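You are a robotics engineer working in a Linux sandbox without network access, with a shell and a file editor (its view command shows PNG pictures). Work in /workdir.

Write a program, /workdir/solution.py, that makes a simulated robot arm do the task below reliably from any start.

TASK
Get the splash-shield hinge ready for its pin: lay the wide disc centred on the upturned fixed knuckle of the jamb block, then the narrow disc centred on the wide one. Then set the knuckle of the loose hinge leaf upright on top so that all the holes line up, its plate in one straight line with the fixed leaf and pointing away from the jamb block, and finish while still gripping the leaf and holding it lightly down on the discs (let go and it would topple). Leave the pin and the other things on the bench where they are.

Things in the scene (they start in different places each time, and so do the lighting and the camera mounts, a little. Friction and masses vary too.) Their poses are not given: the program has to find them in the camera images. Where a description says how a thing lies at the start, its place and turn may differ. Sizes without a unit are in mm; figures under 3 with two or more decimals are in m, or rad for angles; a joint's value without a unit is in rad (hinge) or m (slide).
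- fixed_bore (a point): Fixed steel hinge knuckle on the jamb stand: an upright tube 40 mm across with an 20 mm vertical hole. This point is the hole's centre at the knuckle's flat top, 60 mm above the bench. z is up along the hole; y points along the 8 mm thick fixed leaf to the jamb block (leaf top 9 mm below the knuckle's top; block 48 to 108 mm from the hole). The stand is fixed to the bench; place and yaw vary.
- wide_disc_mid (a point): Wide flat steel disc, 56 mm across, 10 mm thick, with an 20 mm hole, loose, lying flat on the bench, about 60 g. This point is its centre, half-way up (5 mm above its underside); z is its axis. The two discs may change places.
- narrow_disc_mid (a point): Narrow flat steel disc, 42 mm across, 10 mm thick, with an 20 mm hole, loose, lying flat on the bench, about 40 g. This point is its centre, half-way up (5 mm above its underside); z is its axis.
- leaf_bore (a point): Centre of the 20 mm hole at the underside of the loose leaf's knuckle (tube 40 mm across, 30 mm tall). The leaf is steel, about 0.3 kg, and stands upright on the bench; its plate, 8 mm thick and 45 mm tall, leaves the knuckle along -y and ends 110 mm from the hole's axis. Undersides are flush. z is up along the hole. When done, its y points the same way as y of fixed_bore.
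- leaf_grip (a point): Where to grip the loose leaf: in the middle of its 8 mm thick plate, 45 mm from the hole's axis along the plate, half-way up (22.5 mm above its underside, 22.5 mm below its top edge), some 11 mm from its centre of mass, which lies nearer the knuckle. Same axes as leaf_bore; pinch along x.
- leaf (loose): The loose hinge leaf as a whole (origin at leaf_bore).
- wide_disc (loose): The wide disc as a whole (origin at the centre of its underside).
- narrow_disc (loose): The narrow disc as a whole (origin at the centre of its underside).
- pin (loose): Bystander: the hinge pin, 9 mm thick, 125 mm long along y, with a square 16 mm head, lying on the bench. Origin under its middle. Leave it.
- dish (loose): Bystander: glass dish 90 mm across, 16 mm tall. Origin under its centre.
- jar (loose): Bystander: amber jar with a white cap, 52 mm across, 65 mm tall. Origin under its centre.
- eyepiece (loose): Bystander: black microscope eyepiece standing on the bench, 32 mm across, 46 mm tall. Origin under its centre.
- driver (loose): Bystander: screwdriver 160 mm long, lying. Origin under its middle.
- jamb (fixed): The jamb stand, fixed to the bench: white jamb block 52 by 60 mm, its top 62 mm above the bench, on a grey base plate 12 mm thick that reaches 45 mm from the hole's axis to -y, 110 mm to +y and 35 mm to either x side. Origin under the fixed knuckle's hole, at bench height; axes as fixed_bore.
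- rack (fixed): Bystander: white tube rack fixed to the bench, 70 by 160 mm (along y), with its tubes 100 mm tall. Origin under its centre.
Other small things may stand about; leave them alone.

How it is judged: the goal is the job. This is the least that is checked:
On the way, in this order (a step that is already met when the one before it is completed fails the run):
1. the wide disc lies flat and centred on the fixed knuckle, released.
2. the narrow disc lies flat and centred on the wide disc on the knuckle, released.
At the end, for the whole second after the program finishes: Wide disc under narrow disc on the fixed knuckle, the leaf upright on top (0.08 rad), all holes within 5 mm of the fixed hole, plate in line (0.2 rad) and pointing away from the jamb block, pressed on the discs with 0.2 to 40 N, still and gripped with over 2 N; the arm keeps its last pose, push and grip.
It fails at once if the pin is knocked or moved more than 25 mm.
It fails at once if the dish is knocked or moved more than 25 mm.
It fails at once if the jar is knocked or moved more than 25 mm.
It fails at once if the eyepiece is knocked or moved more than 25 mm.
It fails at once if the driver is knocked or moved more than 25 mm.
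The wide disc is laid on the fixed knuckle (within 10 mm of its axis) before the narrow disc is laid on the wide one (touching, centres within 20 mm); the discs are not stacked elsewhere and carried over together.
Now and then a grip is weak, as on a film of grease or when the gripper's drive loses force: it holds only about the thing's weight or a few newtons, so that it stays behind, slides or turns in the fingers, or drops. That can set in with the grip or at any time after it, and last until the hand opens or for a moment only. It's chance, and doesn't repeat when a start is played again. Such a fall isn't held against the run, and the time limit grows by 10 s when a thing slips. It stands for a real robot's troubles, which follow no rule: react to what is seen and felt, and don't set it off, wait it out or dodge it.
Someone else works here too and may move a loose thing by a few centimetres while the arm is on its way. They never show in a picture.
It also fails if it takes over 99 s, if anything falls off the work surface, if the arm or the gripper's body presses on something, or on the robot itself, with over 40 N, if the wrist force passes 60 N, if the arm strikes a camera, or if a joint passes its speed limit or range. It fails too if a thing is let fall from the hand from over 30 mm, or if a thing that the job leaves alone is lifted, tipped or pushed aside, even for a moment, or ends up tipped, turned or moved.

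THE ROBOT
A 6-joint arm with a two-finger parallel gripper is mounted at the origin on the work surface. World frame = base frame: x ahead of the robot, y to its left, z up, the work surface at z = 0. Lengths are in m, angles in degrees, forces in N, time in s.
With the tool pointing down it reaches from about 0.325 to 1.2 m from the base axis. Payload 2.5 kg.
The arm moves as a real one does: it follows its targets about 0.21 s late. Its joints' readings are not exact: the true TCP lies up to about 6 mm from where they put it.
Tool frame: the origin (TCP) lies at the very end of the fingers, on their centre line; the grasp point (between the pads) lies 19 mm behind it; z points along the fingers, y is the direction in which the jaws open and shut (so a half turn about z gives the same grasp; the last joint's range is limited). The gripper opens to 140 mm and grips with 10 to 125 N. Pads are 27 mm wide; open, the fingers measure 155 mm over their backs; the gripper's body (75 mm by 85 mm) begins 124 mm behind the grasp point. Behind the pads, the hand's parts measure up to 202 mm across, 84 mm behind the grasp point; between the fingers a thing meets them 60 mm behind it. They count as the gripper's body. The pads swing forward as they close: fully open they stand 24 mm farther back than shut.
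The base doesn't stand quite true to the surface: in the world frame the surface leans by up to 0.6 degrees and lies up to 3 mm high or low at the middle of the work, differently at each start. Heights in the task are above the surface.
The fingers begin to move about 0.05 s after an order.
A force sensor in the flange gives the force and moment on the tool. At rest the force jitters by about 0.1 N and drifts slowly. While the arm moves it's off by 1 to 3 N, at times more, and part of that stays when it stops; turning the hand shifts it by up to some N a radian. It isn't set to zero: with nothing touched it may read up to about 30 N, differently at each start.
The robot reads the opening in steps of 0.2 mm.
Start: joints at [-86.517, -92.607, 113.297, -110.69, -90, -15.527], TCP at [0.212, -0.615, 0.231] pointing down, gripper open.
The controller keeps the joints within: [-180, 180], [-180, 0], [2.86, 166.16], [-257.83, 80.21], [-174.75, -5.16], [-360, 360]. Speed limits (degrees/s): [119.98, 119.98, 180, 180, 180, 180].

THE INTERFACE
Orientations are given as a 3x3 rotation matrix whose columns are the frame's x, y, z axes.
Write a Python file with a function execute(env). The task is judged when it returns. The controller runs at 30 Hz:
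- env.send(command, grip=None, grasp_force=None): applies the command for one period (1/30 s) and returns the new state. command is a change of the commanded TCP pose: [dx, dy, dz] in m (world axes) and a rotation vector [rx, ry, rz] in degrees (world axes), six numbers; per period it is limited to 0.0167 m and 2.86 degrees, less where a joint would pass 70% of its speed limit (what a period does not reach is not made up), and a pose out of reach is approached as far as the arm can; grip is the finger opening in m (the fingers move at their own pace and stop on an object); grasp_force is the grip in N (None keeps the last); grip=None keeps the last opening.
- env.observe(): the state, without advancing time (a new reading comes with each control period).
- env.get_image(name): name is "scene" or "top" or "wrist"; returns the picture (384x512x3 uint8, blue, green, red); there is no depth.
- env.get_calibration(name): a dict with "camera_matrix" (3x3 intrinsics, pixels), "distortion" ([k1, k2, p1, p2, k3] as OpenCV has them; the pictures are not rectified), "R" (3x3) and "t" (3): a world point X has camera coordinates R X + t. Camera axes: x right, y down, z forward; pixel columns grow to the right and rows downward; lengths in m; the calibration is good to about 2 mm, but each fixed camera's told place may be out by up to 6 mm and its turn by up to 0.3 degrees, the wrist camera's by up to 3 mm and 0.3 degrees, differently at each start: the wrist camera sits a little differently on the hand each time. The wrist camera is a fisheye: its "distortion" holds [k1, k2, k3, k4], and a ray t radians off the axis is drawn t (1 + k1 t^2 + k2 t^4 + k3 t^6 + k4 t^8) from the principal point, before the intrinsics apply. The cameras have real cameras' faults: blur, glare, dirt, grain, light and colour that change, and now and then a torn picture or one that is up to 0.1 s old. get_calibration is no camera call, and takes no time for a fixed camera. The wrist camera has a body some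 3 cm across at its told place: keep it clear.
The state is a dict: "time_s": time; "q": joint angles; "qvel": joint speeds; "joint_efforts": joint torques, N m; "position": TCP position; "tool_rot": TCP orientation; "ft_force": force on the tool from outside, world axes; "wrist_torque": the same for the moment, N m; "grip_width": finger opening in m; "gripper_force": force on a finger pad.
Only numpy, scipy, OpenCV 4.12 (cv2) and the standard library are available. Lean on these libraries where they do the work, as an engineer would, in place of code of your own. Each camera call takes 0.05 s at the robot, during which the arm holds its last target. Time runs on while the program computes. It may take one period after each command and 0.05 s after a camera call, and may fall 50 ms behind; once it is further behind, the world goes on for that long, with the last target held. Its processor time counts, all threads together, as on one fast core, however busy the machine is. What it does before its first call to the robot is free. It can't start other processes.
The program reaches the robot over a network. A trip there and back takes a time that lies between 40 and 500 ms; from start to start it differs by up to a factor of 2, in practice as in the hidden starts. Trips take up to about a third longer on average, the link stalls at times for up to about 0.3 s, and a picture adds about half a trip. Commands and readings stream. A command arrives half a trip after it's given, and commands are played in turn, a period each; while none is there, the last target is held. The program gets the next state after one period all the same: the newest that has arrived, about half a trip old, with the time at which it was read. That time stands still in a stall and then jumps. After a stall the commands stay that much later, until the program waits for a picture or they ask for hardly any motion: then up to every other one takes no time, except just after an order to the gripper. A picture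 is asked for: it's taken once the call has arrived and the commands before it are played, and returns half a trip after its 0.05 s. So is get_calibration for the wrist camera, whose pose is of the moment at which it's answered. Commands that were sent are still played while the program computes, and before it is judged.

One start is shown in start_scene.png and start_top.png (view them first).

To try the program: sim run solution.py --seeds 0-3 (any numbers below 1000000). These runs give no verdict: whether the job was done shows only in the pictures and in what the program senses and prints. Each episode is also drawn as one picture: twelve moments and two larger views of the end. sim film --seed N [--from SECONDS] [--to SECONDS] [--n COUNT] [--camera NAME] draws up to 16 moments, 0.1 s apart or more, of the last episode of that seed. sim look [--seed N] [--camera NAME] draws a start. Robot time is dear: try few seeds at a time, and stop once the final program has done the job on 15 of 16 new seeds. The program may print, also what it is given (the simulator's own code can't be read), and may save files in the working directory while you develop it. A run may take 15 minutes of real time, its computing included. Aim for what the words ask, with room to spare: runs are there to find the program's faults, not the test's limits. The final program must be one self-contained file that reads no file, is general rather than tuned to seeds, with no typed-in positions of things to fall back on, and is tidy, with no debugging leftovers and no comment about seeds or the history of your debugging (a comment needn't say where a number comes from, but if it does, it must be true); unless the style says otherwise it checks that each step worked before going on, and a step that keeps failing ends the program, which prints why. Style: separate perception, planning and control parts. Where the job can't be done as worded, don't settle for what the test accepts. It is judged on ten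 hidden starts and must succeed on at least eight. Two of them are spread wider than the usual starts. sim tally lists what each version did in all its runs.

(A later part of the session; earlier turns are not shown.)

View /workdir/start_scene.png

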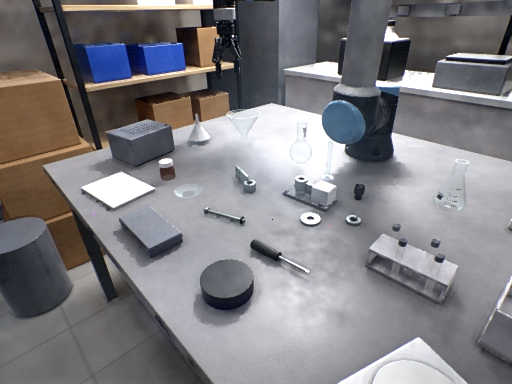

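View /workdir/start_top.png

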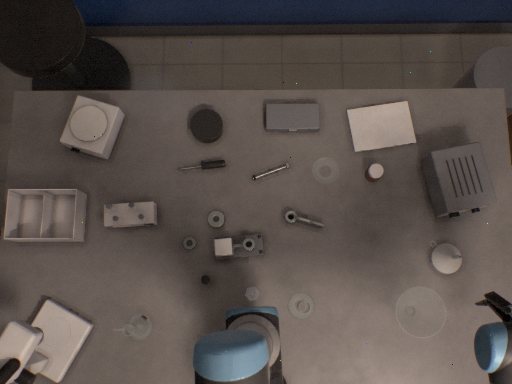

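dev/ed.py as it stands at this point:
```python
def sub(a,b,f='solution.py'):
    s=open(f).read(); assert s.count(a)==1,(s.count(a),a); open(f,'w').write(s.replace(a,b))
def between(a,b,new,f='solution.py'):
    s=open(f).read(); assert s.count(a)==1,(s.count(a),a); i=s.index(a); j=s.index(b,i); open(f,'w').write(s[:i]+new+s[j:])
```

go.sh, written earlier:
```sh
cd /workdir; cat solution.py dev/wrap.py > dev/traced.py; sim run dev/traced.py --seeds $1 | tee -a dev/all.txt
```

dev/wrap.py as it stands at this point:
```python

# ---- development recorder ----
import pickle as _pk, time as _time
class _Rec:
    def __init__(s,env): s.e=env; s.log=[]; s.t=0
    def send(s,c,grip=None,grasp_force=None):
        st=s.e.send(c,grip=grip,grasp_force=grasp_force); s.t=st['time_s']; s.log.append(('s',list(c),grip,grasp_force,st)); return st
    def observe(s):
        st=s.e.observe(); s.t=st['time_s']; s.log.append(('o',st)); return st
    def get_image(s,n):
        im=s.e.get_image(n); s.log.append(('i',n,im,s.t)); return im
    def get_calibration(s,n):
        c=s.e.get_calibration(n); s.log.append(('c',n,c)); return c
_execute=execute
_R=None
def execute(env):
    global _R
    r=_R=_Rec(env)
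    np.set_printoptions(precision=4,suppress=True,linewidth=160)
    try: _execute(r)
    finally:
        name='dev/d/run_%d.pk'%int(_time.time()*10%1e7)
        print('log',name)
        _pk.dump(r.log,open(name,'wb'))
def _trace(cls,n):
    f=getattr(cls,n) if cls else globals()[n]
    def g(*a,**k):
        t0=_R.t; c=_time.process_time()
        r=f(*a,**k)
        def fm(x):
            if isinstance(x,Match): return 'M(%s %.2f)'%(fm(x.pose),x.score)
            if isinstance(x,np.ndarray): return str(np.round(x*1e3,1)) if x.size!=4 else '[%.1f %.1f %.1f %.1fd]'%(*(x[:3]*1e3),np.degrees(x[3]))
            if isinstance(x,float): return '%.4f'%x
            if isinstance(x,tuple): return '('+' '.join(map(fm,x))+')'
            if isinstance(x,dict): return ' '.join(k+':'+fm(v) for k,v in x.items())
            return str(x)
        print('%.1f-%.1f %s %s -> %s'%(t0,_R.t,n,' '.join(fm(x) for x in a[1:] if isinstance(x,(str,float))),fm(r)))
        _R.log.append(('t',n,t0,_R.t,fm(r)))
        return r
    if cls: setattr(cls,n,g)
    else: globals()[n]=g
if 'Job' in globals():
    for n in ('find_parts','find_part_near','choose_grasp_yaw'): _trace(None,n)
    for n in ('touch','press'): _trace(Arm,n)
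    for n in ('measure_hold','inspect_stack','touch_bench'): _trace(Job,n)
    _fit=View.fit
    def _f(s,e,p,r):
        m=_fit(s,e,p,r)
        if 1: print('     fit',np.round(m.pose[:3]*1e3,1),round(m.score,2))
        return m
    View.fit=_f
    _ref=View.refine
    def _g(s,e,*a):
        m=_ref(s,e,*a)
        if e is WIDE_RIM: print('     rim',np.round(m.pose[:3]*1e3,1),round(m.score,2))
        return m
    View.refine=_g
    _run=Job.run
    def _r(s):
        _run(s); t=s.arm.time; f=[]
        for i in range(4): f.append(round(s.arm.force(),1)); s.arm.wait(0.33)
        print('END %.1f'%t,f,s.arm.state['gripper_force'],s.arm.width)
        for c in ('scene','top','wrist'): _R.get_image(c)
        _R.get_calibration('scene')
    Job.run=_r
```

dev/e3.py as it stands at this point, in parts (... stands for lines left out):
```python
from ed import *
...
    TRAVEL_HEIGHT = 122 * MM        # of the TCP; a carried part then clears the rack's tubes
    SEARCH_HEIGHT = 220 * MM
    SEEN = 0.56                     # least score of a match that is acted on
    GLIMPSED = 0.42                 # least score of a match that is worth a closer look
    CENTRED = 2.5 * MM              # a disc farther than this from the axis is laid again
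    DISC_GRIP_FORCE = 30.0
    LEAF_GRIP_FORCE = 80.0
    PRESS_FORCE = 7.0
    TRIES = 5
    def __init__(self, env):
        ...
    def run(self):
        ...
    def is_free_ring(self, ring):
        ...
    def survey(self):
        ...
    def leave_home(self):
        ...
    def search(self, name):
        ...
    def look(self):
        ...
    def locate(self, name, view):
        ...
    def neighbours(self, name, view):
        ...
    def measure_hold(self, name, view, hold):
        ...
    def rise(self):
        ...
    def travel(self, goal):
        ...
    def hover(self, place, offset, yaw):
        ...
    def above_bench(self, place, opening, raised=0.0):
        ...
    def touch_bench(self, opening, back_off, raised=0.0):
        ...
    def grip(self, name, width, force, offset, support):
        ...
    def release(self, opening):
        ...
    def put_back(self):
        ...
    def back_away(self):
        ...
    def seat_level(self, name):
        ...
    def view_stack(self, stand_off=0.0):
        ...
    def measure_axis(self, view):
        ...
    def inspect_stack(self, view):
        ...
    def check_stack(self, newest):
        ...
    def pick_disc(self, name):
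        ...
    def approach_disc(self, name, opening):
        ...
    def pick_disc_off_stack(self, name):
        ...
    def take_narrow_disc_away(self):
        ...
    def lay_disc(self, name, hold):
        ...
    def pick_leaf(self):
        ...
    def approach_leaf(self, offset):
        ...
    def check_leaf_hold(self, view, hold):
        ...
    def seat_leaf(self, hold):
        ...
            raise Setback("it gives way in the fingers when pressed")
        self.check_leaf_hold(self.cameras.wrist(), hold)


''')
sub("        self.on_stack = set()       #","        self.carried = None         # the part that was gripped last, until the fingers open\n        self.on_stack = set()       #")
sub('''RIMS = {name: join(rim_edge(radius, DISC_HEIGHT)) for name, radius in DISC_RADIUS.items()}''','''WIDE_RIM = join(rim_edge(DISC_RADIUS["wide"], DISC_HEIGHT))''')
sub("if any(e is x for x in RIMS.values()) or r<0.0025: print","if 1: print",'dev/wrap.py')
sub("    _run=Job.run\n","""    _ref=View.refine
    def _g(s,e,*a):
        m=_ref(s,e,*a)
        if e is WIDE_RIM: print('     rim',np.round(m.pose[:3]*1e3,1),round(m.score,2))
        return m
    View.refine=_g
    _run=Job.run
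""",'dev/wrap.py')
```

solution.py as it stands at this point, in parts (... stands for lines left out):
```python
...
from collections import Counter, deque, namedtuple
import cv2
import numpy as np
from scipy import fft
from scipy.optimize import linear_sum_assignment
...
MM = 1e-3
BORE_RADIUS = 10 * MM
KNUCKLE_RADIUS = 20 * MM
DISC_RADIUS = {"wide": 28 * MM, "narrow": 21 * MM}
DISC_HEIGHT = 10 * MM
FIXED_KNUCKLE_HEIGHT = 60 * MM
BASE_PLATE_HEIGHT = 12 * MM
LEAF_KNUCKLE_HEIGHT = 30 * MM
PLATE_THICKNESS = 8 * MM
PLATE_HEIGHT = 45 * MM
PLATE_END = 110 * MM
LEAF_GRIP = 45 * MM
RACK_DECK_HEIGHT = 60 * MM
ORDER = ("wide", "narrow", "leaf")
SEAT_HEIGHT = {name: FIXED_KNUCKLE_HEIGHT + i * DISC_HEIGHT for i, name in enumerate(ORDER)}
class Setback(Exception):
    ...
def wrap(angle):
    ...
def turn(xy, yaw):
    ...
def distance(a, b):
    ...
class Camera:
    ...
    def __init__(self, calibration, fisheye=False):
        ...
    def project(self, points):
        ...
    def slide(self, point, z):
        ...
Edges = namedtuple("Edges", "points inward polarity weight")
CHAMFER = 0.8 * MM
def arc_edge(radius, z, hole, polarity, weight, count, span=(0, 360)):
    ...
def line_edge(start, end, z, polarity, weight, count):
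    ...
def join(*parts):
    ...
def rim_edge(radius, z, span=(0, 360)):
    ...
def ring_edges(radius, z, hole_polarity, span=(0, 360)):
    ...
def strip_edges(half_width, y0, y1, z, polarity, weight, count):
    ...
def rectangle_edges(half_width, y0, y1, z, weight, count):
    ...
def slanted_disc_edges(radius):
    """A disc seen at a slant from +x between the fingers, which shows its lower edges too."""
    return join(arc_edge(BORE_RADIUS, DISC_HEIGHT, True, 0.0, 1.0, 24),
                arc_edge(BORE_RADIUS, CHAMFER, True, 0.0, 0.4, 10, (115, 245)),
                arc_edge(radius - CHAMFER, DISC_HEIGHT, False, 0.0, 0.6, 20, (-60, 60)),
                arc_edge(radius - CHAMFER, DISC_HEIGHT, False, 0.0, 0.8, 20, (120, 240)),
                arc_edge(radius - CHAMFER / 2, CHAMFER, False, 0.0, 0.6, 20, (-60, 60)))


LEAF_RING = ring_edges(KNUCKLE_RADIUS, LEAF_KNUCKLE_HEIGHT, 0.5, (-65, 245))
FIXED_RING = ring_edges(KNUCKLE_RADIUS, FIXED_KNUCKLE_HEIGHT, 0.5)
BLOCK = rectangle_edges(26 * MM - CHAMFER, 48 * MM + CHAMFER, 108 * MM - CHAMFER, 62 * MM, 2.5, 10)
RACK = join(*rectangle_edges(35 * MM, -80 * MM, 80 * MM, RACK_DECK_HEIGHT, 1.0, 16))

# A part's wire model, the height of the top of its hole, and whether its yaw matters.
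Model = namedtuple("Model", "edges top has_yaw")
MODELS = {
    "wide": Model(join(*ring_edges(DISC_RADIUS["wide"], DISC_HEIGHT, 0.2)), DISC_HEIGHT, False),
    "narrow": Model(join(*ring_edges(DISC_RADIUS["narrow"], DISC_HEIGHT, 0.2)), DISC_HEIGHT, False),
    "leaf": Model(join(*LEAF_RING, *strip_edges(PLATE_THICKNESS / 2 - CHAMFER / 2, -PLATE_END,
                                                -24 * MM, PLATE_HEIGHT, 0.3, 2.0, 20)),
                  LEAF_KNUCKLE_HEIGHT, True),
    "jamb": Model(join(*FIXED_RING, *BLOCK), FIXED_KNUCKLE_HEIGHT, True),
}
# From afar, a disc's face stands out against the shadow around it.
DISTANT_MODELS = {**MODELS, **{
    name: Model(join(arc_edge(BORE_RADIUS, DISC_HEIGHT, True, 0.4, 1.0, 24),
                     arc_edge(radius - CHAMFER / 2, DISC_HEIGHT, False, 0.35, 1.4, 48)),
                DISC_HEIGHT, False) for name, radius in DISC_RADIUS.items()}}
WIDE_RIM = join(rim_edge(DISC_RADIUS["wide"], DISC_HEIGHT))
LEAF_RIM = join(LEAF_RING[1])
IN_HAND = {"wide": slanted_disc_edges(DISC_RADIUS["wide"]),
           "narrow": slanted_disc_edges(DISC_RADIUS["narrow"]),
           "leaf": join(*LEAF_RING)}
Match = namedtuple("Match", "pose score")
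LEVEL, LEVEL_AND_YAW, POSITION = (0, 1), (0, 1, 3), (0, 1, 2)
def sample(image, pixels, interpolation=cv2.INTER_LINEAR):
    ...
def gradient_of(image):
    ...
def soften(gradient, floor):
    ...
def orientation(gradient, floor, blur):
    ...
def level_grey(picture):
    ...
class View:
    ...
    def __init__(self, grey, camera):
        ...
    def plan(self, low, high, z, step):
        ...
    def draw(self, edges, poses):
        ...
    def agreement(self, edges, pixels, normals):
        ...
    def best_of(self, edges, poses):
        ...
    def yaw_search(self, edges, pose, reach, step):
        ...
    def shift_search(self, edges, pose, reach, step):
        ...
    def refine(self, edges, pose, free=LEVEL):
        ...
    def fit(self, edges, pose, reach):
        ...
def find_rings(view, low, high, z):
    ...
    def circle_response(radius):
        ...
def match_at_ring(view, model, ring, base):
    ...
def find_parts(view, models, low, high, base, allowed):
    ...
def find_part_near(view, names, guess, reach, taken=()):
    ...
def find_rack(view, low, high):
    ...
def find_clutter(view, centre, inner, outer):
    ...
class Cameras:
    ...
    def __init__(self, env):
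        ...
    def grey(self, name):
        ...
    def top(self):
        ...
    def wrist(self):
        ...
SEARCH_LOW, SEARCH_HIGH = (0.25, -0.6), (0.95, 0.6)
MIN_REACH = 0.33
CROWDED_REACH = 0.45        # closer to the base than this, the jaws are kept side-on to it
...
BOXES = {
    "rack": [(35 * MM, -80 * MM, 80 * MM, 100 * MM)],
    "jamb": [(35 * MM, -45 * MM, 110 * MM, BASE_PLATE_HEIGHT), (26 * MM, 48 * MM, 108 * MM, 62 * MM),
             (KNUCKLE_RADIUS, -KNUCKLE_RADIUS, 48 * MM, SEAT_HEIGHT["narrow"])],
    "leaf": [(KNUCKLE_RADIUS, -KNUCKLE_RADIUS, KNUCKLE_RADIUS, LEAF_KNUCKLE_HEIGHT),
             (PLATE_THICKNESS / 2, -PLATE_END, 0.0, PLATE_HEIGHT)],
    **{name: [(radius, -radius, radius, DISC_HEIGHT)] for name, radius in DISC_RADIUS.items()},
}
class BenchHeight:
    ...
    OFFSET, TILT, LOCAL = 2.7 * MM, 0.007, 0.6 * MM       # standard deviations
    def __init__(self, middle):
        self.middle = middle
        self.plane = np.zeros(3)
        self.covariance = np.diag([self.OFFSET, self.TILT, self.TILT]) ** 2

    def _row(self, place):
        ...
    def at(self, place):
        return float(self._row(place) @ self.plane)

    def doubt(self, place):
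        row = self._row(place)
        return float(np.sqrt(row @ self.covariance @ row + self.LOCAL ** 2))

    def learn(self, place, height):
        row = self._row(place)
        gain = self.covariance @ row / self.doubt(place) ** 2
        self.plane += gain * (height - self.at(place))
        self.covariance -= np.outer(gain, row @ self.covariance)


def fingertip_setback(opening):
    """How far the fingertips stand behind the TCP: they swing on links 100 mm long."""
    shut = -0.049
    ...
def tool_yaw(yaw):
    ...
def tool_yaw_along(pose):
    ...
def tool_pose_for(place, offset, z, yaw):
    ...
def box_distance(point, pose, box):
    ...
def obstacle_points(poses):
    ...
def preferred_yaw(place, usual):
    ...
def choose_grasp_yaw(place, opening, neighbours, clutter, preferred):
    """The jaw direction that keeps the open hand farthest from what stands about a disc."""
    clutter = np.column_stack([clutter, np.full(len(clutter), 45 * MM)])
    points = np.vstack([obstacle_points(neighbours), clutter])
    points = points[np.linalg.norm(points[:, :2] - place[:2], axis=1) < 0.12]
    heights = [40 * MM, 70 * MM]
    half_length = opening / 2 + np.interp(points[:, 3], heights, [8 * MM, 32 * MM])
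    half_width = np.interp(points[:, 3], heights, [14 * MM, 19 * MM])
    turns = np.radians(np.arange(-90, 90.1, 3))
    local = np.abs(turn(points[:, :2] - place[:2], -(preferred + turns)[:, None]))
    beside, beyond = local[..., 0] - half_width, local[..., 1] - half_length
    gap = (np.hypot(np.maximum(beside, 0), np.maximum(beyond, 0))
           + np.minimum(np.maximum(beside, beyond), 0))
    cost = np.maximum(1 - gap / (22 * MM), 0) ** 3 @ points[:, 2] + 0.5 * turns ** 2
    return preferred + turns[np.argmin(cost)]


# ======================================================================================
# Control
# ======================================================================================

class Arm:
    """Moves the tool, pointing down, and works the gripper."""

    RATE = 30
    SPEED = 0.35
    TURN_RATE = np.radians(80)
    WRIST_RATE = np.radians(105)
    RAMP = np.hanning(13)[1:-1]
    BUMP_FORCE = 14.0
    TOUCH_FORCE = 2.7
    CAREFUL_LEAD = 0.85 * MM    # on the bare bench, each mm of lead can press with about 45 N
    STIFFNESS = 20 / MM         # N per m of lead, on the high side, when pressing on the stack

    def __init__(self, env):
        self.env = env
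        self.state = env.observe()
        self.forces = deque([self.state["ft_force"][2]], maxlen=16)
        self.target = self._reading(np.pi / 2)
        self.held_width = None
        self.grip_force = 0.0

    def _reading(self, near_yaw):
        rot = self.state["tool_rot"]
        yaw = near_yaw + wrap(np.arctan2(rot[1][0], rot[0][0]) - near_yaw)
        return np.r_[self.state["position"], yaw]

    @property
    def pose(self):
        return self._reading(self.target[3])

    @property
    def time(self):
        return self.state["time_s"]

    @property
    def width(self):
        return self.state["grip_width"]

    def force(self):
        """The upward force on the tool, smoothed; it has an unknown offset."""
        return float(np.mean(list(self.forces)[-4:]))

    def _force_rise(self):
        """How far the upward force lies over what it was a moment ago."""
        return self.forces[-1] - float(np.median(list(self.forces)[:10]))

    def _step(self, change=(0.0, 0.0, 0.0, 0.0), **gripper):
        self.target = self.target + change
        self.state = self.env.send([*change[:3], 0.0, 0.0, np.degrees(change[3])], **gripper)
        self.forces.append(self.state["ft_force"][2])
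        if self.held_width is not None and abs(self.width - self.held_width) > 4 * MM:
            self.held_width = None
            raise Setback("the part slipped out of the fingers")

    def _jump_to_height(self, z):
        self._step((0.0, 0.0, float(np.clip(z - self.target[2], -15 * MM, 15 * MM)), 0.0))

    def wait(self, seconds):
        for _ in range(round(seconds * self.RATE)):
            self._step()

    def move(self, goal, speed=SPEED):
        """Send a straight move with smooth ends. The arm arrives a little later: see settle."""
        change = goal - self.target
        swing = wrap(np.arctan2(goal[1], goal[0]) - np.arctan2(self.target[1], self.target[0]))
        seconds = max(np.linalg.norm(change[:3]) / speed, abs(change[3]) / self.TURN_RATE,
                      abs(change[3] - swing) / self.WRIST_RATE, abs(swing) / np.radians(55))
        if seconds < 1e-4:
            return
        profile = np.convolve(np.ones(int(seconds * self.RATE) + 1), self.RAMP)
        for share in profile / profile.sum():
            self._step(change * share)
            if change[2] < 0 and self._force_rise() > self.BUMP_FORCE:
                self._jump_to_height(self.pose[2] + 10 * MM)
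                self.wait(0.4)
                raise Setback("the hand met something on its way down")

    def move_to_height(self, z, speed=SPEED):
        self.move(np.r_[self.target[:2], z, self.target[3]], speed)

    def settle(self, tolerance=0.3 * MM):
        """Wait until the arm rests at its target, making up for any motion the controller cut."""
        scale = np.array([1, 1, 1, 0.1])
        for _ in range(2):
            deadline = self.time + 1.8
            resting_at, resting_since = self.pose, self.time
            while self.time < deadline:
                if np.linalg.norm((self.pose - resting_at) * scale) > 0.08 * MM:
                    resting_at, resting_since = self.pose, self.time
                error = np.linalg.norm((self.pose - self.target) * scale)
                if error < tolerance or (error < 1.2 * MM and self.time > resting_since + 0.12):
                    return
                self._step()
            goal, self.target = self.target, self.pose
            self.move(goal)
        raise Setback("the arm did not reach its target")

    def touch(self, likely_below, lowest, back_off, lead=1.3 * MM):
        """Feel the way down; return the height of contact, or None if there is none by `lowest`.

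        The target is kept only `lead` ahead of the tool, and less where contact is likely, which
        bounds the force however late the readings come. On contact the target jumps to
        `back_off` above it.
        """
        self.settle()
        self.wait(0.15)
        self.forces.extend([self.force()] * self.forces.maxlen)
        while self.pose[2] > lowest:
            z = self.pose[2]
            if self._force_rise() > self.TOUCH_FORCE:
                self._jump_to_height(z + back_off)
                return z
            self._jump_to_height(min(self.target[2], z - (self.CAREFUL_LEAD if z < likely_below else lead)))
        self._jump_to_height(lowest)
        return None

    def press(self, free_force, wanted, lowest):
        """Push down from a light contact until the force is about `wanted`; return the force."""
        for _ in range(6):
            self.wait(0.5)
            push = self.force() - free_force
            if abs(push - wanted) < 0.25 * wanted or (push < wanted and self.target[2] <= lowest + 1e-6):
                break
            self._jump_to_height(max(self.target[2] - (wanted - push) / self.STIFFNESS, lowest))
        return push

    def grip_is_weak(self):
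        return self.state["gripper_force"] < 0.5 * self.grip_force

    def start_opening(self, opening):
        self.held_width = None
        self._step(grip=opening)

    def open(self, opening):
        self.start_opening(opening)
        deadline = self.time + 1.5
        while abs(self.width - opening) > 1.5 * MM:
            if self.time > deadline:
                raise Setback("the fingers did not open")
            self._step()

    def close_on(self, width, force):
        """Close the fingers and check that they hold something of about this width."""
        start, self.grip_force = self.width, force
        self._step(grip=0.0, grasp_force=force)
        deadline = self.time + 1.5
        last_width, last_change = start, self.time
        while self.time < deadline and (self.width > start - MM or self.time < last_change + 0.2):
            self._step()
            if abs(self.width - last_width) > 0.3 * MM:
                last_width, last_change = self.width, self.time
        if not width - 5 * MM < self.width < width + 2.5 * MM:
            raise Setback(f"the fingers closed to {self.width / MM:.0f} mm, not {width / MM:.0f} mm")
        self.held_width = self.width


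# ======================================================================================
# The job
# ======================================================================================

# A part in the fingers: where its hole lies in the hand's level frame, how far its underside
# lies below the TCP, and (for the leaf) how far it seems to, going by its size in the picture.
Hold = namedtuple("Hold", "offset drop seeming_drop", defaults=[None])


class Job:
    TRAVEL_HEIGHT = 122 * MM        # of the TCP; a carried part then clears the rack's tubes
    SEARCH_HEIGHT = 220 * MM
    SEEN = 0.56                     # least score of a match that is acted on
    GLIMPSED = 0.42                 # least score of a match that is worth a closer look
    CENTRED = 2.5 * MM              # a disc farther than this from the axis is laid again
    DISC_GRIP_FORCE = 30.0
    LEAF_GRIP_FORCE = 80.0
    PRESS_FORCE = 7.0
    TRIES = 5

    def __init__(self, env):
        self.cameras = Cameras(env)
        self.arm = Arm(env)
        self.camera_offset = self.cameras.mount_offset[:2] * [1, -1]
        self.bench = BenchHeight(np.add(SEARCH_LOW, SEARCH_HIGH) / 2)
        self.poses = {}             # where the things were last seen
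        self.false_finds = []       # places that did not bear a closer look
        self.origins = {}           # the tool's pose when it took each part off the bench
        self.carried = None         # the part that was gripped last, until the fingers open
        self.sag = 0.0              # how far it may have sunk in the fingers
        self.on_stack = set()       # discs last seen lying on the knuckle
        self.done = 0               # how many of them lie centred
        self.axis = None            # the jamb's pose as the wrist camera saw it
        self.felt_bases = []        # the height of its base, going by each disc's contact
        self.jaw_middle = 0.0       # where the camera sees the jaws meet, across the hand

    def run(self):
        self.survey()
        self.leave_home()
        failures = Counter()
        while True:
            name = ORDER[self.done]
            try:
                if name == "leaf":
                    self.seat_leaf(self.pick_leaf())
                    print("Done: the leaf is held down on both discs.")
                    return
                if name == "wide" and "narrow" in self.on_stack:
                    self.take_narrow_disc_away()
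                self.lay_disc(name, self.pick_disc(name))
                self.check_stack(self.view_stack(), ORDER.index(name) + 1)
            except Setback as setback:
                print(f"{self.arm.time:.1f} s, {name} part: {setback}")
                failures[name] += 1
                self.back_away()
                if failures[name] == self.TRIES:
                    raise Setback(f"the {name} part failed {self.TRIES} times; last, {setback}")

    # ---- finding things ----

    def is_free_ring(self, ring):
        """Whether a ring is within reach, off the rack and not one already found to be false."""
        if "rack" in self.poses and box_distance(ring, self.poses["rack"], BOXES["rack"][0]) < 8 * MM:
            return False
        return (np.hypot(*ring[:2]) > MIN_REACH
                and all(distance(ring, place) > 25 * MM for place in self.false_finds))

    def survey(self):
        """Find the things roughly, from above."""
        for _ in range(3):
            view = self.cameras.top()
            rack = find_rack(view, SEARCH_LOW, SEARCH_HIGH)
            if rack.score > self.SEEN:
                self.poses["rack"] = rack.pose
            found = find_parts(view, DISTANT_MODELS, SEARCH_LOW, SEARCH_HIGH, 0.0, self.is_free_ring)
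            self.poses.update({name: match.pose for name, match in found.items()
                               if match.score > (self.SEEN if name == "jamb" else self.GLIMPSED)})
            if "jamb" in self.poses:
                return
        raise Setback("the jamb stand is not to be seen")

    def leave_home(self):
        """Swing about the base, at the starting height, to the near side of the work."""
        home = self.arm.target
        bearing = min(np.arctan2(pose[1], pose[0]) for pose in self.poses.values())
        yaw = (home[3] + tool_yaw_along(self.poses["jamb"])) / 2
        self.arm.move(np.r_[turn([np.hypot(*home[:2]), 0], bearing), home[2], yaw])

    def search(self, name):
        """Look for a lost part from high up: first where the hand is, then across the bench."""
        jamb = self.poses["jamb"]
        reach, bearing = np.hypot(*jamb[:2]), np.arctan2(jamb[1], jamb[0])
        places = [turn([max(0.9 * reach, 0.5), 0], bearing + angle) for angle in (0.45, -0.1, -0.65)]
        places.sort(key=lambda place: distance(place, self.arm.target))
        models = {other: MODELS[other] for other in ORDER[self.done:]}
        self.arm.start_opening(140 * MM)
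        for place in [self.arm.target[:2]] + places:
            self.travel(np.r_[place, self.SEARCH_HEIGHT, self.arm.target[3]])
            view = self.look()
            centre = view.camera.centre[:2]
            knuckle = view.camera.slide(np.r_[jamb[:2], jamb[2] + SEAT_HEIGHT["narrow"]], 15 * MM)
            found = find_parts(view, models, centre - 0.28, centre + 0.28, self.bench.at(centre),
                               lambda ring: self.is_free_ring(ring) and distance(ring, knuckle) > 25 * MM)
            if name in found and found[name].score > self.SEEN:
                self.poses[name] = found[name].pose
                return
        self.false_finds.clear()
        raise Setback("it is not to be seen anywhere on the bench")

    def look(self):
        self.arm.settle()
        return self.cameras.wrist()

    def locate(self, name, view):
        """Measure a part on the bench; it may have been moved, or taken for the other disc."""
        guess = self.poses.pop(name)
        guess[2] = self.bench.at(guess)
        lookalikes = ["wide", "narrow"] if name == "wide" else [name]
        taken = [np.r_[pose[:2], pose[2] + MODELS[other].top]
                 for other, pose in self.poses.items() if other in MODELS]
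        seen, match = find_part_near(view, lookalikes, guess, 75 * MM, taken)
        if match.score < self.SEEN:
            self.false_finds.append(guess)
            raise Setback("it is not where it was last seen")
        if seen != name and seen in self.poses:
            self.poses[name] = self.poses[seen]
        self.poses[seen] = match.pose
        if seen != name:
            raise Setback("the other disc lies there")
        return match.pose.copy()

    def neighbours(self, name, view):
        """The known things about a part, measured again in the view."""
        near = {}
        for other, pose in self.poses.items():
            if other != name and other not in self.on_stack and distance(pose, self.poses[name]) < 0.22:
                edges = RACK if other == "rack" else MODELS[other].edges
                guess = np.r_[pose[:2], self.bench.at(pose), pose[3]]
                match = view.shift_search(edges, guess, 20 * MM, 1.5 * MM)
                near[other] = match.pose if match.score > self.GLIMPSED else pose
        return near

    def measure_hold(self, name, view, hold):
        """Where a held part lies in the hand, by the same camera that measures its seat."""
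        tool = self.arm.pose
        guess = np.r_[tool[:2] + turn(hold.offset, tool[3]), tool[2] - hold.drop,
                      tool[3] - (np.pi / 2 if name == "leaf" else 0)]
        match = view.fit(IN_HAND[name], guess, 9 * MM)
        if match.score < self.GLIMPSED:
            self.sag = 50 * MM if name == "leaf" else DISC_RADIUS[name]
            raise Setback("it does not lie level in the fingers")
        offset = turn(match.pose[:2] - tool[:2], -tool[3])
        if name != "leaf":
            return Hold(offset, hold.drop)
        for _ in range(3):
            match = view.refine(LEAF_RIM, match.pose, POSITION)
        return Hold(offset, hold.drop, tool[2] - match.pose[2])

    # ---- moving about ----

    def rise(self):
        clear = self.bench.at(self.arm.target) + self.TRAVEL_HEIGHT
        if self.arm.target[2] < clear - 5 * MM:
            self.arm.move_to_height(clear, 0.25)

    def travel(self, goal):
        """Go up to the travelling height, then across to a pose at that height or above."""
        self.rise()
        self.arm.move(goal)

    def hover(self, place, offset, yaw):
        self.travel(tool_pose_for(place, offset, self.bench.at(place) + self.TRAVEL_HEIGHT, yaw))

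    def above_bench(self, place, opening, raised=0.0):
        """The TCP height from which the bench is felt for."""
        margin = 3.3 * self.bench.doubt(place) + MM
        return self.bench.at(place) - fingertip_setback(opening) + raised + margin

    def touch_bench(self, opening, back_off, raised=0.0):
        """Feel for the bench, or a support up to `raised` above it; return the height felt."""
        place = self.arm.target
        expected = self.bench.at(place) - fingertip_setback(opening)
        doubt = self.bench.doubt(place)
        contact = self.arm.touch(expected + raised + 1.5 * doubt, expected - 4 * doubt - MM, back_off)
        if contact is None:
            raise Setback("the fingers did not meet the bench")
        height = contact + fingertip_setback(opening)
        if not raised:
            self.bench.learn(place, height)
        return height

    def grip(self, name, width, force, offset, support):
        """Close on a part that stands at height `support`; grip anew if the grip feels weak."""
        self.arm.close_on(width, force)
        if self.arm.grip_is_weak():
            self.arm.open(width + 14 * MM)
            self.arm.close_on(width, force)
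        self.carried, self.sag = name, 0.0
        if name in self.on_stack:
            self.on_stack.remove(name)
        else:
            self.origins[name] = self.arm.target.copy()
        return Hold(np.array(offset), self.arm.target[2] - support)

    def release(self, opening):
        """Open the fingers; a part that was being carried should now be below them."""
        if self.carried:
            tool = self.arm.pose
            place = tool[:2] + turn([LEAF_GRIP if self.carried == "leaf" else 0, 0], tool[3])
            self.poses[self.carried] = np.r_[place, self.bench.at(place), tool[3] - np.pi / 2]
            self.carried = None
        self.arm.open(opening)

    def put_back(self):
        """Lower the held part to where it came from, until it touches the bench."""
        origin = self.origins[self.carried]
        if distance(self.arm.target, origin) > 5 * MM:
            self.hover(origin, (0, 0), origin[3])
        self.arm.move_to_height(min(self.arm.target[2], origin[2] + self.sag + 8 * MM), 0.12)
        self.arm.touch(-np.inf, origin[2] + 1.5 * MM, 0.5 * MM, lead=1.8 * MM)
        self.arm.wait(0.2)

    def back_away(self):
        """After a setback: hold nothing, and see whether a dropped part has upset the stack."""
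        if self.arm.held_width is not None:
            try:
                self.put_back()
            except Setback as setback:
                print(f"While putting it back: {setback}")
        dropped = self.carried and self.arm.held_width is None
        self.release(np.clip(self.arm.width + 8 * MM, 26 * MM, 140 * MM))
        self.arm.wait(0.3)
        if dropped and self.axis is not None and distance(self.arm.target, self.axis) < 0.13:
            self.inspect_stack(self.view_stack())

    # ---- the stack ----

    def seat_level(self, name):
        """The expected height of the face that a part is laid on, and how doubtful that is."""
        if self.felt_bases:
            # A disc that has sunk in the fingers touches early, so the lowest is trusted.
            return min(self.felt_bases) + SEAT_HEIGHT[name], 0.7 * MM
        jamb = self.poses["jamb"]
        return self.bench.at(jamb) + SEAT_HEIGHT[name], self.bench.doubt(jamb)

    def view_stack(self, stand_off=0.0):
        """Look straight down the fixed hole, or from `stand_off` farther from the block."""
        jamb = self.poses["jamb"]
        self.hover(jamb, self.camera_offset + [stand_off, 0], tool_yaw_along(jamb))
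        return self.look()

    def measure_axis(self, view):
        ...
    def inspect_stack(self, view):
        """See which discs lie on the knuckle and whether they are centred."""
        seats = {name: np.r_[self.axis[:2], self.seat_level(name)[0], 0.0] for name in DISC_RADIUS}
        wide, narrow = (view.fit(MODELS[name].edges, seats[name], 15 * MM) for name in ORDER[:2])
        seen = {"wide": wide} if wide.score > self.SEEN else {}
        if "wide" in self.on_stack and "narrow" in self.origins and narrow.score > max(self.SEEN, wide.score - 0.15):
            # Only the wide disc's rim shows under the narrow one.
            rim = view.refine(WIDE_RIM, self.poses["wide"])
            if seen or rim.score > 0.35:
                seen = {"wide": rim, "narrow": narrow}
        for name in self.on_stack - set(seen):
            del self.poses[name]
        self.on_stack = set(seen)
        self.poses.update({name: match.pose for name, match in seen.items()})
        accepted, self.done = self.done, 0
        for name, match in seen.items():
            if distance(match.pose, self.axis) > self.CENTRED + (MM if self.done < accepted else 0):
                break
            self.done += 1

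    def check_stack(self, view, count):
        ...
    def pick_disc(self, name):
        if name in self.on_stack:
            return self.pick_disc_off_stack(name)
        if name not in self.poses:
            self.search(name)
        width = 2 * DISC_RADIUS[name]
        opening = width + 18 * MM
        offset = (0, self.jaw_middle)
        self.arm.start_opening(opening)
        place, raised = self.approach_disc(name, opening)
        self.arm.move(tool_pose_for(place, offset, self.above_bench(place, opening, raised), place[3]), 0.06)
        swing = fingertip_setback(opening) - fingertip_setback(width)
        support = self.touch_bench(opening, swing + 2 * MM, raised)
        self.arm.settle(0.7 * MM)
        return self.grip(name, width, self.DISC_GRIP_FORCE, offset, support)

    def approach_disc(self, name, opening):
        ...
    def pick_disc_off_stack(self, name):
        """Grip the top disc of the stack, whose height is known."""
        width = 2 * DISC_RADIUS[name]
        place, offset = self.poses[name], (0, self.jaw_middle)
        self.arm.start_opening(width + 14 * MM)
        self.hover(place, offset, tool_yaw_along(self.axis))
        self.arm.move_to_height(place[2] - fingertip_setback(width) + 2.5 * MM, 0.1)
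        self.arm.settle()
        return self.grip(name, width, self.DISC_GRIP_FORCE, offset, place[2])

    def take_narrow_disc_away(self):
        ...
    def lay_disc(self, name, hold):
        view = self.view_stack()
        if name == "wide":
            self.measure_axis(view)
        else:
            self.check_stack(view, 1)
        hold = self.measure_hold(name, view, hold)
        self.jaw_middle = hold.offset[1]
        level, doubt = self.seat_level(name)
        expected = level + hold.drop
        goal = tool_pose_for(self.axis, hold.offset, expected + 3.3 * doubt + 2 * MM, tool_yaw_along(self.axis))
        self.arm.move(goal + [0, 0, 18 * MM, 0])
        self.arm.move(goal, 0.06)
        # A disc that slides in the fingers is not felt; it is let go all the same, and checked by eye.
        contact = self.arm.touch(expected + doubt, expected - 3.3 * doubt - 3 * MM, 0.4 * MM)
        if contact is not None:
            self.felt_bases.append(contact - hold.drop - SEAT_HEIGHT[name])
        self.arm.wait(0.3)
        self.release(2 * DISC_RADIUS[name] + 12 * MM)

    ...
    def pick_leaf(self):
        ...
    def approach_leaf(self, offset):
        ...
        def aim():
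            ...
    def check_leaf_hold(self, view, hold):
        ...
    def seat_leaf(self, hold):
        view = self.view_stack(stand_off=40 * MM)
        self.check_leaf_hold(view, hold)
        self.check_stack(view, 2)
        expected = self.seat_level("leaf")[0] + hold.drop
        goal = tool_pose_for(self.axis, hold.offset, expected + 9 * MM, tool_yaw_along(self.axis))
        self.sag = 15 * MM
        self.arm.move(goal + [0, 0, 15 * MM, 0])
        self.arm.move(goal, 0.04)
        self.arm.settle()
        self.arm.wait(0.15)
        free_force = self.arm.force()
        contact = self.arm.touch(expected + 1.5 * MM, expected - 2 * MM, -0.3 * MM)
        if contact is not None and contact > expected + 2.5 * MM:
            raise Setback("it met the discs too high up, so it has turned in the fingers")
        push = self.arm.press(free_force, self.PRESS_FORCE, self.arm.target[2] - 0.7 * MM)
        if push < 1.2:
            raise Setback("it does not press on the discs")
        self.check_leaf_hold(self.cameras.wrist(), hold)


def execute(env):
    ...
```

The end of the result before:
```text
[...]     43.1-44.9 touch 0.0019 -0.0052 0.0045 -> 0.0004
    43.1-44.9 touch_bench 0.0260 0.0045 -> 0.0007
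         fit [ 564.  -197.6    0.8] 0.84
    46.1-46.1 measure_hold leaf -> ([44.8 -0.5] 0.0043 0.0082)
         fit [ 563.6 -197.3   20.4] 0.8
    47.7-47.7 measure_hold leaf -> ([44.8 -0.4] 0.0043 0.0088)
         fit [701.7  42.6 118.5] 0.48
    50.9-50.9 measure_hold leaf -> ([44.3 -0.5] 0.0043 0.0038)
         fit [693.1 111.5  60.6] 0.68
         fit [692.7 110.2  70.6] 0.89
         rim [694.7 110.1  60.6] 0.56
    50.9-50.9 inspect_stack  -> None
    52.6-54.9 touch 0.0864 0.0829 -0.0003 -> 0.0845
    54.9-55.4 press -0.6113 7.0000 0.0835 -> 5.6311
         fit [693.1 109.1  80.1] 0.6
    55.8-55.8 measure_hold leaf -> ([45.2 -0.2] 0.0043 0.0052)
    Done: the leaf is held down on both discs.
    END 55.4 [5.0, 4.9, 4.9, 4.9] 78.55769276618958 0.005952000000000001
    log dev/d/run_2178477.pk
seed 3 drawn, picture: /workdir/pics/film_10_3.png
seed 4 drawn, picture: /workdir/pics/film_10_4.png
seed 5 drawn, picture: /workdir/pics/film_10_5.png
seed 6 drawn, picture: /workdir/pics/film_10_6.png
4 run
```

```bash
cd /workdir; cat > dev/e5.py <<'E'
from ed import *
sub('''"leaf": join(*LEAF_RING)}''','''"leaf": join(*ring_edges(KNUCKLE_RADIUS, LEAF_KNUCKLE_HEIGHT, 0.0, LEAF_RIM_SPAN))}''')
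sub('''LEAF_RING = ring_edges(KNUCKLE_RADIUS, LEAF_KNUCKLE_HEIGHT, 0.5, (-65, 245))''','''LEAF_RIM_SPAN = (-65, 245)      # the plate takes up the rest
LEAF_RING = ring_edges(KNUCKLE_RADIUS, LEAF_KNUCKLE_HEIGHT, 0.5, LEAF_RIM_SPAN)''')
sub('''    def learn(self, place, height):
        row = self._row(place)
''','''    def learn(self, place, height):
        if abs(height - self.at(place)) > 3.5 * self.doubt(place):
            self.covariance = self.prior.copy()       # an earlier touch must have been false
        row = self._row(place)
''')
sub('''        self.covariance = np.diag([self.OFFSET, self.TILT, self.TILT]) ** 2
''','''        self.prior = np.diag([self.OFFSET, self.TILT, self.TILT]) ** 2
        self.covariance = self.prior.copy()
''')
sub("expected - 4 * doubt - MM, back_off)","expected - 4 * doubt - 10 * MM, back_off)")
sub("        self.false_finds = []       # places that did not bear a closer look\n","")
between("    def is_free_ring","    def survey",'''    def is_free_ring(self, ring):
        """Whether a ring is within reach and off the rack, whose tubes look much the same."""
        if "rack" in self.poses and box_distance(ring, self.poses["rack"], BOXES["rack"][0]) < 8 * MM:
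            return False
        return np.hypot(*ring[:2]) > MIN_REACH

''')
sub('''found.items()
                               if match.score > (self.SEEN if name == "jamb" else self.GLIMPSED)})''','''found.items() if match.score > self.SEEN})''')
sub("        self.false_finds.clear()\n","")
sub("            self.false_finds.append(guess)\n","")
sub("least score of a match that is worth a closer look","the same, for a thing that is known to be there")
sub("        self.arm.start_opening(140 * MM)\n","        self.rise()\n        self.arm.start_opening(140 * MM)\n")
sub('''        offset = (0, self.jaw_middle)
        self.arm.start_opening(opening)''','''        offset = (0, self.jaw_middle)
        self.rise()
        self.arm.start_opening(opening)''')
sub("        self.arm.start_opening(width + 14 * MM)\n","        self.rise()\n        self.arm.start_opening(width + 14 * MM)\n")
between("    def back_away","    # ---- the stack",'''    def back_away(self):
        """After a setback: hold nothing, and see whether a dropped part has upset the stack."""
        if self.carried and self.arm.still_holds():
            try:
                self.put_back()
            except Setback as setback:
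                print(f"While putting it back: {setback}")
        by_stack = self.carried and self.axis is not None and distance(self.arm.target, self.axis) < 0.13
        self.release(np.clip(self.arm.width + 8 * MM, 26 * MM, 140 * MM))
        self.arm.wait(0.3)
        if by_stack:
            self.inspect_stack(self.view_stack())

''')
sub('''    def grip_is_weak''','''    def still_holds(self):
        """Whether something is between the fingers once they have come to rest."""
        self.held_width = None
        self.wait(0.4)
        if self.width > 2.5 * MM:
            self.held_width = self.width
        return self.held_width is not None

    def grip_is_weak''')
between("    def seat_level","    def view_stack",'''    def seat_range(self, name):
        """The lowest and highest that the face may be on which a part is laid."""
        if self.felt_bases:
            return SEAT_HEIGHT[name] + np.array([min(self.felt_bases) - 1.5 * MM, max(self.felt_bases) + 1.5 * MM])
        jamb = self.poses["jamb"]
        return SEAT_HEIGHT[name] + self.bench.at(jamb) + 3.3 * self.bench.doubt(jamb) * np.array([-1, 1])

''')
sub("self.seat_level(name)[0], 0.0]","self.seat_range(name).mean(), 0.0]")
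between("        level, doubt = self.seat_level(name)","        if contact is not None:\n",'''        low, high = self.seat_range(name) + hold.drop
        goal = tool_pose_for(self.axis, hold.offset, high + 5 * MM, tool_yaw_along(self.axis))
        self.arm.move(goal + [0, 0, 18 * MM, 0])
        self.arm.move(goal, 0.06)
        # A disc that slides in the fingers is not felt; it is let go all the same, and checked by eye.
        contact = self.arm.touch(0.75 * high + 0.25 * low, low - 5 * MM, 0.4 * MM)
''')
between('''        expected = self.seat_level("leaf")''',"        push = self.arm.press",'''        low, high = self.seat_range("leaf") + hold.drop
        goal = tool_pose_for(self.axis, hold.offset, high + 7.5 * MM, tool_yaw_along(self.axis))
        self.sag = 15 * MM
        self.arm.move(goal + [0, 0, 15 * MM, 0])
        self.arm.move(goal, 0.04)
        self.arm.settle()
        self.arm.wait(0.15)
        free_force = self.arm.force()
        contact = self.arm.touch(high, low - 0.5 * MM, -0.3 * MM)
        if contact is not None and contact > high + 0.5 * MM:
            if contact < high + 3 * MM:
                self.felt_bases.append(contact - hold.drop - SEAT_HEIGHT["leaf"])
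            raise Setback("it met the discs too high up, so it has turned in the fingers")
''')
sub("going by each disc's contact","going by each contact with the stack")
between("            # Only the wide disc's rim","        for name in self.on_stack - set",'''            # Only the wide disc's rim shows under the narrow one, faintly: enough to tell if it moved.
            rim = view.refine(WIDE_RIM, self.poses["wide"])
            if rim.score > 0.3 and distance(rim.pose, self.poses["wide"]) < self.CENTRED:
                seen["wide"] = Match(self.poses["wide"], rim.score)
            if seen:
                seen["narrow"] = narrow
''')
sub("        self.on_stack = set(seen)\n","        self.on_stack = set(seen)\n")
sub("    _run=Job.run\n","""    _cy=choose_grasp_yaw
    def choose_grasp_yaw(*a):
        r=_cy(*a); _R.log.append(('y',a,r)); return r
    _run=Job.run
""",'dev/wrap.py')
sub("if 1: print","if r>0.01 or r<0.0025: print",'dev/wrap.py')
E
python3 dev/e5.py; for s in 9 12 19 36; do sh dev/go.sh $s > dev/o$s.txt & done; wait; cat dev/o9.txt dev/o12.txt dev/o19.txt dev/o36.txt | grep -v "touch_bench\|inspect_stack\|find_parts"
```

```text
seed 9: ran (62.33 s, 0.64 s of it while the program computed)
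  peaks (forces smoothed over 0.04 s; joint_speed as a share of its limit): {'wrist_N': 18.83, 'joint_speed': 0.39}; upsets: ['wide_disc was moved 22 mm at 4.1 s']
  printed:
    5.1-5.1 find_part_near 0.0750 -> (wide M([527.6 69.0 0.0 0.0d] 0.91))
    6.4-6.4 find_part_near 0.0750 -> (wide M([527.4 69.1 0.0 0.0d] 0.91))
    6.4-6.4 choose_grasp_yaw 0.0740 1.7410 -> 1.9504
    8.7-8.7 find_part_near 0.0750 -> (wide M([526.3 68.9 0.0 0.0d] 0.89))
    9.3-13.5 touch -0.0009 -0.0266 0.0046 -> -0.0072
    17.0-17.0 find_part_near 0.0350 -> (jamb M([676.4 145.6 -1.9 9.9d] 0.88))
         fit [676.5 145.   -1.9] 0.89
    17.0-17.0 measure_hold wide -> ([-0.2 -1.4] -0.0006 None)
    18.2-21.6 touch 0.0599 0.0478 0.0004 -> 0.0565
         fit [676.2 145.8  57.1] 0.92
         fit [676.3 147.5  67.1] 0.49
    25.9-25.9 find_part_near 0.0750 -> (narrow M([481.5 177.5 -2.1 0.0d] 0.91))
    25.9-25.9 choose_grasp_yaw 0.0600 1.7433 -> 2.8428
    28.8-28.8 find_part_near 0.0750 -> (narrow M([478.7 175.6 -2.1 0.0d] 0.91))
    29.3-31.4 touch -0.0034 -0.0199 0.0039 -> -0.0056
         fit [676.2 145.8  57.1] 0.91
         fit [676.4 147.6  67.1] 0.48
    35.0-35.0 measure_hold narrow -> ([-0.3 -1.3] 0.0008 None)
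    36.3-38.6 touch 0.0686 0.0614 0.0004 -> 0.0675
         fit [676.  146.3  56.9] 0.78
         fit [676.2 146.1  66.9] 0.91
         rim [675.9 146.3  57.1] 0.65
    43.3-43.3 find_part_near 0.0750 -> (leaf M([482.8 -141.7 -1.6 -8.6d] 0.94))
    44.8-44.8 find_part_near 0.0750 -> (leaf M([482.7 -142.3 -1.7 -8.9d] 0.90))
    45.8-48.3 touch 0.0010 -0.0192 0.0045 -> -0.0015
    49.4-49.4 measure_hold leaf -> ([44.6 -0.9] 0.0043 0.0105)
    51.0-51.0 measure_hold leaf -> ([44.7 -0.9] 0.0043 0.0113)
    54.1-54.1 measure_hold leaf -> ([44.9 -1. ] 0.0043 0.0003)
         fit [675.8 147.6  56.9] 0.77
         fit [676.2 146.4  66.9] 0.89
         rim [676.2 146.3  57.1] 0.64
    56.1-58.3 touch 0.0829 0.0790 -0.0003 -> 0.0809
    58.3-58.8 press -12.6600 7.0000 0.0799 -> 6.4936
    59.1-59.1 measure_hold leaf -> ([44.6 -1. ] 0.0043 0.0098)
    Done: the leaf is held down on both discs.
    END 58.8 [-6.2, -6.4, -6.4, -6.6] 79.32488322257996 0.005704
    log dev/d/run_2181117.pk
seed 9 drawn, picture: /workdir/pics/film_11_9.png
1 run
seed 12: ran (64.48 s, 0.65 s of it while the program computed)
  peaks (forces smoothed over 0.04 s; joint_speed as a share of its limit): {'wrist_N': 17.04, 'joint_speed': 0.36}
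  printed:
    5.7-5.7 find_part_near 0.0750 -> (wide M([492.0 356.0 0.0 0.0d] 0.94))
    5.7-5.7 choose_grasp_yaw 0.0740 1.3744 -> 1.1650
    8.0-8.0 find_part_near 0.0750 -> (wide M([493.3 355.7 0.0 0.0d] 0.93))
    8.6-14.4 touch 0.0005 -0.0303 0.0046 -> -0.0082
    18.5-18.5 find_part_near 0.0350 -> (jamb M([509.2 54.1 -1.8 -10.7d] 0.79))
         fit [509.2  54.   -1.8] 0.76
    18.5-18.5 measure_hold wide -> ([-0.7 -0. ] -0.0006 None)
    19.7-23.2 touch 0.0604 0.0470 0.0004 -> 0.0577
         fit [509.   55.2  58.3] 0.88
         fit [509.2  53.5  68.3] 0.41
    27.6-27.6 find_part_near 0.0750 -> (narrow M([502.9 -101.2 -1.2 0.0d] 0.92))
    27.6-27.6 choose_grasp_yaw 0.0600 1.3833 -> 1.6451
    30.0-30.0 find_part_near 0.0750 -> (narrow M([502.0 -102.2 -1.3 0.0d] 0.95))
    30.5-33.8 touch -0.0006 -0.0242 0.0039 -> -0.0040
         fit [509.1  55.7  58.3] 0.79
         fit [509.2  54.1  68.3] 0.42
    37.0-37.0 measure_hold narrow -> ([0.9 0.2] 0.0008 None)
    38.2-40.5 touch 0.0699 0.0626 0.0004 -> 0.0691
         fit [509.7  55.   58.3] 0.73
         fit [509.3  54.7  68.3] 0.91
         rim [509.2  56.9  58.3] 0.58
    45.2-45.2 find_part_near 0.0750 -> (leaf M([605.2 -244.9 -0.2 -22.6d] 0.92))
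    46.8-46.8 find_part_near 0.0750 -> (leaf M([605.3 -245.2 -0.2 -22.7d] 0.86))
    47.8-49.6 touch 0.0015 -0.0149 0.0045 -> 0.0005
    50.9-50.9 measure_hold leaf -> ([45.2  0.2] 0.0043 0.0063)
    52.5-52.5 measure_hold leaf -> ([45.4  0.2] 0.0043 0.0068)
    55.6-55.6 measure_hold leaf -> ([45.2  0.3] 0.0043 -0.0033)
         fit [509.6  57.2  58.3] 0.76
         fit [509.4  55.2  68.3] 0.9
         rim [509.   57.1  58.3] 0.63
    57.7-60.0 touch 0.0841 0.0806 -0.0003 -> 0.0823
    60.0-60.5 press -6.7529 7.0000 0.0813 -> 5.4899
    60.9-60.9 measure_hold leaf -> ([45.1  0.3] 0.0043 -0.0030)
    Done: the leaf is held down on both discs.
    END 60.5 [-1.3, -1.5, -1.3, -1.4] 79.7813630104065 0.005704
    log dev/d/run_2181094.pk
seed 12 drawn, picture: /workdir/pics/film_14_12.png
1 run
seed 19: ran (58.28 s, 0.62 s of it while the program computed)
  peaks (forces smoothed over 0.04 s; joint_speed as a share of its limit): {'wrist_N': 16.55, 'joint_speed': 0.45}
  printed:
    4.7-4.7 find_part_near 0.0750 -> (wide M([483.0 -17.5 0.0 0.0d] 0.88))
    4.7-4.7 choose_grasp_yaw 0.0740 1.3090 -> 1.3614
    6.9-6.9 find_part_near 0.0750 -> (wide M([482.0 -17.6 0.0 0.0d] 0.96))
    7.4-11.8 touch -0.0008 -0.0267 0.0046 -> -0.0079
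    15.0-15.0 find_part_near 0.0350 -> (jamb M([594.1 56.1 -2.3 -15.3d] 0.79))
         fit [594.2  56.2  -2.3] 0.73
    15.0-15.0 measure_hold wide -> ([-0.4  1.6] -0.0006 None)
    16.2-18.6 touch 0.0591 0.0480 0.0004 -> 0.0581
         fit [594.6  56.9  58.7] 0.88
         fit [595.4  55.1  68.7] 0.49
    22.9-22.9 find_part_near 0.0750 -> (narrow M([455.8 200.5 -2.6 0.0d] 0.91))
    22.9-22.9 choose_grasp_yaw 0.0600 1.3031 -> 1.3554
    25.1-25.1 find_part_near 0.0750 -> (narrow M([455.3 198.9 -2.6 0.0d] 0.94))
    25.6-27.7 touch -0.0031 -0.0226 0.0039 -> -0.0048
         fit [594.5  57.   58.7] 0.77
         fit [594.7  56.3  68.7] 0.41
    31.4-31.4 measure_hold narrow -> ([0.5 1.6] 0.0008 None)
    32.7-34.9 touch 0.0703 0.0630 0.0004 -> 0.0692
         fit [594.3  57.1  58.6] 0.69
         fit [594.6  57.1  68.6] 0.87
         rim [593.5  57.4  58.7] 0.5
    39.3-39.3 find_part_near 0.0750 -> (leaf M([410.3 -162.8 -3.1 12.9d] 0.93))
    40.7-40.7 find_part_near 0.0750 -> (leaf M([410.2 -163.0 -3.1 13.0d] 0.91))
    41.8-44.2 touch -0.0014 -0.0188 0.0045 -> -0.0044
    45.3-45.3 measure_hold leaf -> ([44.8  1.6] 0.0043 0.0132)
    46.8-46.8 measure_hold leaf -> ([44.4  1.5] 0.0043 0.0076)
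    49.7-49.7 measure_hold leaf -> ([44.6  1.3] 0.0043 0.0011)
         fit [595.4  58.8  58.6] 0.67
         fit [594.8  57.3  68.6] 0.88
         rim [595.   58.   58.7] 0.53
    51.8-54.1 touch 0.0845 0.0807 -0.0003 -> 0.0822
    54.1-54.6 press 10.0885 7.0000 0.0812 -> 7.2233
    54.9-54.9 measure_hold leaf -> ([44.5  1.3] 0.0043 0.0059)
    Done: the leaf is held down on both discs.
    END 54.6 [17.3, 17.2, 17.4, 17.2] 78.93548011779785 0.005952000000000001
    log dev/d/run_2181046.pk
seed 19 drawn, picture: /workdir/pics/film_13_19.png
1 run
seed 36: ran (78.98 s, 0.62 s of it while the program computed)
  peaks (forces smoothed over 0.04 s; joint_speed as a share of its limit): {'wrist_N': 20.95, 'joint_speed': 0.51}
  printed:
    5.2-5.2 find_part_near 0.0750 -> (wide M([546.3 265.8 0.0 0.0d] 0.93))
    5.2-5.2 choose_grasp_yaw 0.0740 1.5184 -> 1.9897
    7.6-7.6 find_part_near 0.0750 -> (wide M([545.1 265.2 0.0 0.0d] 0.94))
    8.2-12.1 touch -0.0001 -0.0286 0.0046 -> -0.0049
    15.7-15.7 find_part_near 0.0350 -> (jamb M([544.9 98.6 0.2 -3.4d] 0.86))
         fit [544.9  99.1   0.2] 0.83
    15.7-15.7 measure_hold wide -> ([ 0.9 -0.3] -0.0006 None)
    17.0-19.3 touch 0.0617 0.0506 0.0004 -> 0.0612
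         fit [545.9  98.8  61.8] 0.82
         fit [546.9 100.4  71.8] 0.53
    24.1-24.1 find_part_near 0.0750 -> (narrow M([414.2 -26.2 0.2 0.0d] 0.88))
    24.1-24.1 choose_grasp_yaw 0.0600 3.0651 -> 2.9080
    26.4-26.4 find_part_near 0.0750 -> (narrow M([414.5 -25.7 0.2 0.0d] 0.94))
    27.0-29.6 touch 0.0003 -0.0213 0.0039 -> -0.0024
         fit [546.   99.   61.8] 0.81
         fit [547.  100.4  71.8] 0.52
    33.5-33.5 measure_hold narrow -> ([ 2.1 -0.8] 0.0008 None)
    34.7-37.4 touch 0.0734 0.0661 0.0004 -> 0.0710
         fit [545.2  98.3  61. ] 0.76
         fit [545.5  98.2  71. ] 0.88
         rim [544.6  98.6  61.8] 0.64
    41.8-41.8 find_part_near 0.0750 -> (leaf M([561.1 -166.3 0.6 -24.9d] 0.87))
    43.3-43.3 find_part_near 0.0750 -> (leaf M([561.0 -166.7 0.6 -25.2d] 0.79))
    44.3-46.6 touch 0.0028 -0.0158 0.0045 -> 0.0004
    47.8-47.8 measure_hold leaf -> ([44.5 -0.9] 0.0043 0.0114)
    49.4-49.4 measure_hold leaf -> ([44.6 -1.1] 0.0043 0.0120)
    52.2-52.2 measure_hold leaf -> ([40.7  0.3] 0.0043 0.0408)
    51.9 s, leaf part: it has shifted in the fingers
    54.4-59.3 touch -inf 0.0064 0.0005 -> 0.0348
    60.4-60.4 find_part_near 0.0750 -> (leaf M([557.0 -176.5 0.5 -24.8d] 0.74))
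    62.0-62.0 find_part_near 0.0750 -> (leaf M([557.2 -176.6 0.6 -25.0d] 0.80))
    63.0-64.7 touch 0.0016 -0.0129 0.0045 -> 0.0004
    65.8-65.8 measure_hold leaf -> ([44.7 -0.8] 0.0043 0.0110)
    67.4-67.4 measure_hold leaf -> ([44.8 -1. ] 0.0043 0.0116)
    70.3-70.3 measure_hold leaf -> ([44.3 -0.7] 0.0043 0.0052)
         fit [545.6  99.5  61. ] 0.81
         fit [545.5  98.3  71. ] 0.9
         rim [545.7  98.7  61.8] 0.71
    72.2-74.9 touch 0.0876 0.0825 -0.0003 -> 0.0842
    74.9-75.4 press -7.5492 7.0000 0.0832 -> 7.2589
    75.7-75.7 measure_hold leaf -> ([44.9 -1.1] 0.0043 0.0042)
    Done: the leaf is held down on both discs.
    END 75.4 [-0.3, -0.5, -0.4, -0.5] 79.58684206008911 0.005704
    log dev/d/run_2181637.pk
seed 36 drawn, picture: /workdir/pics/film_12_36.png
1 run
```

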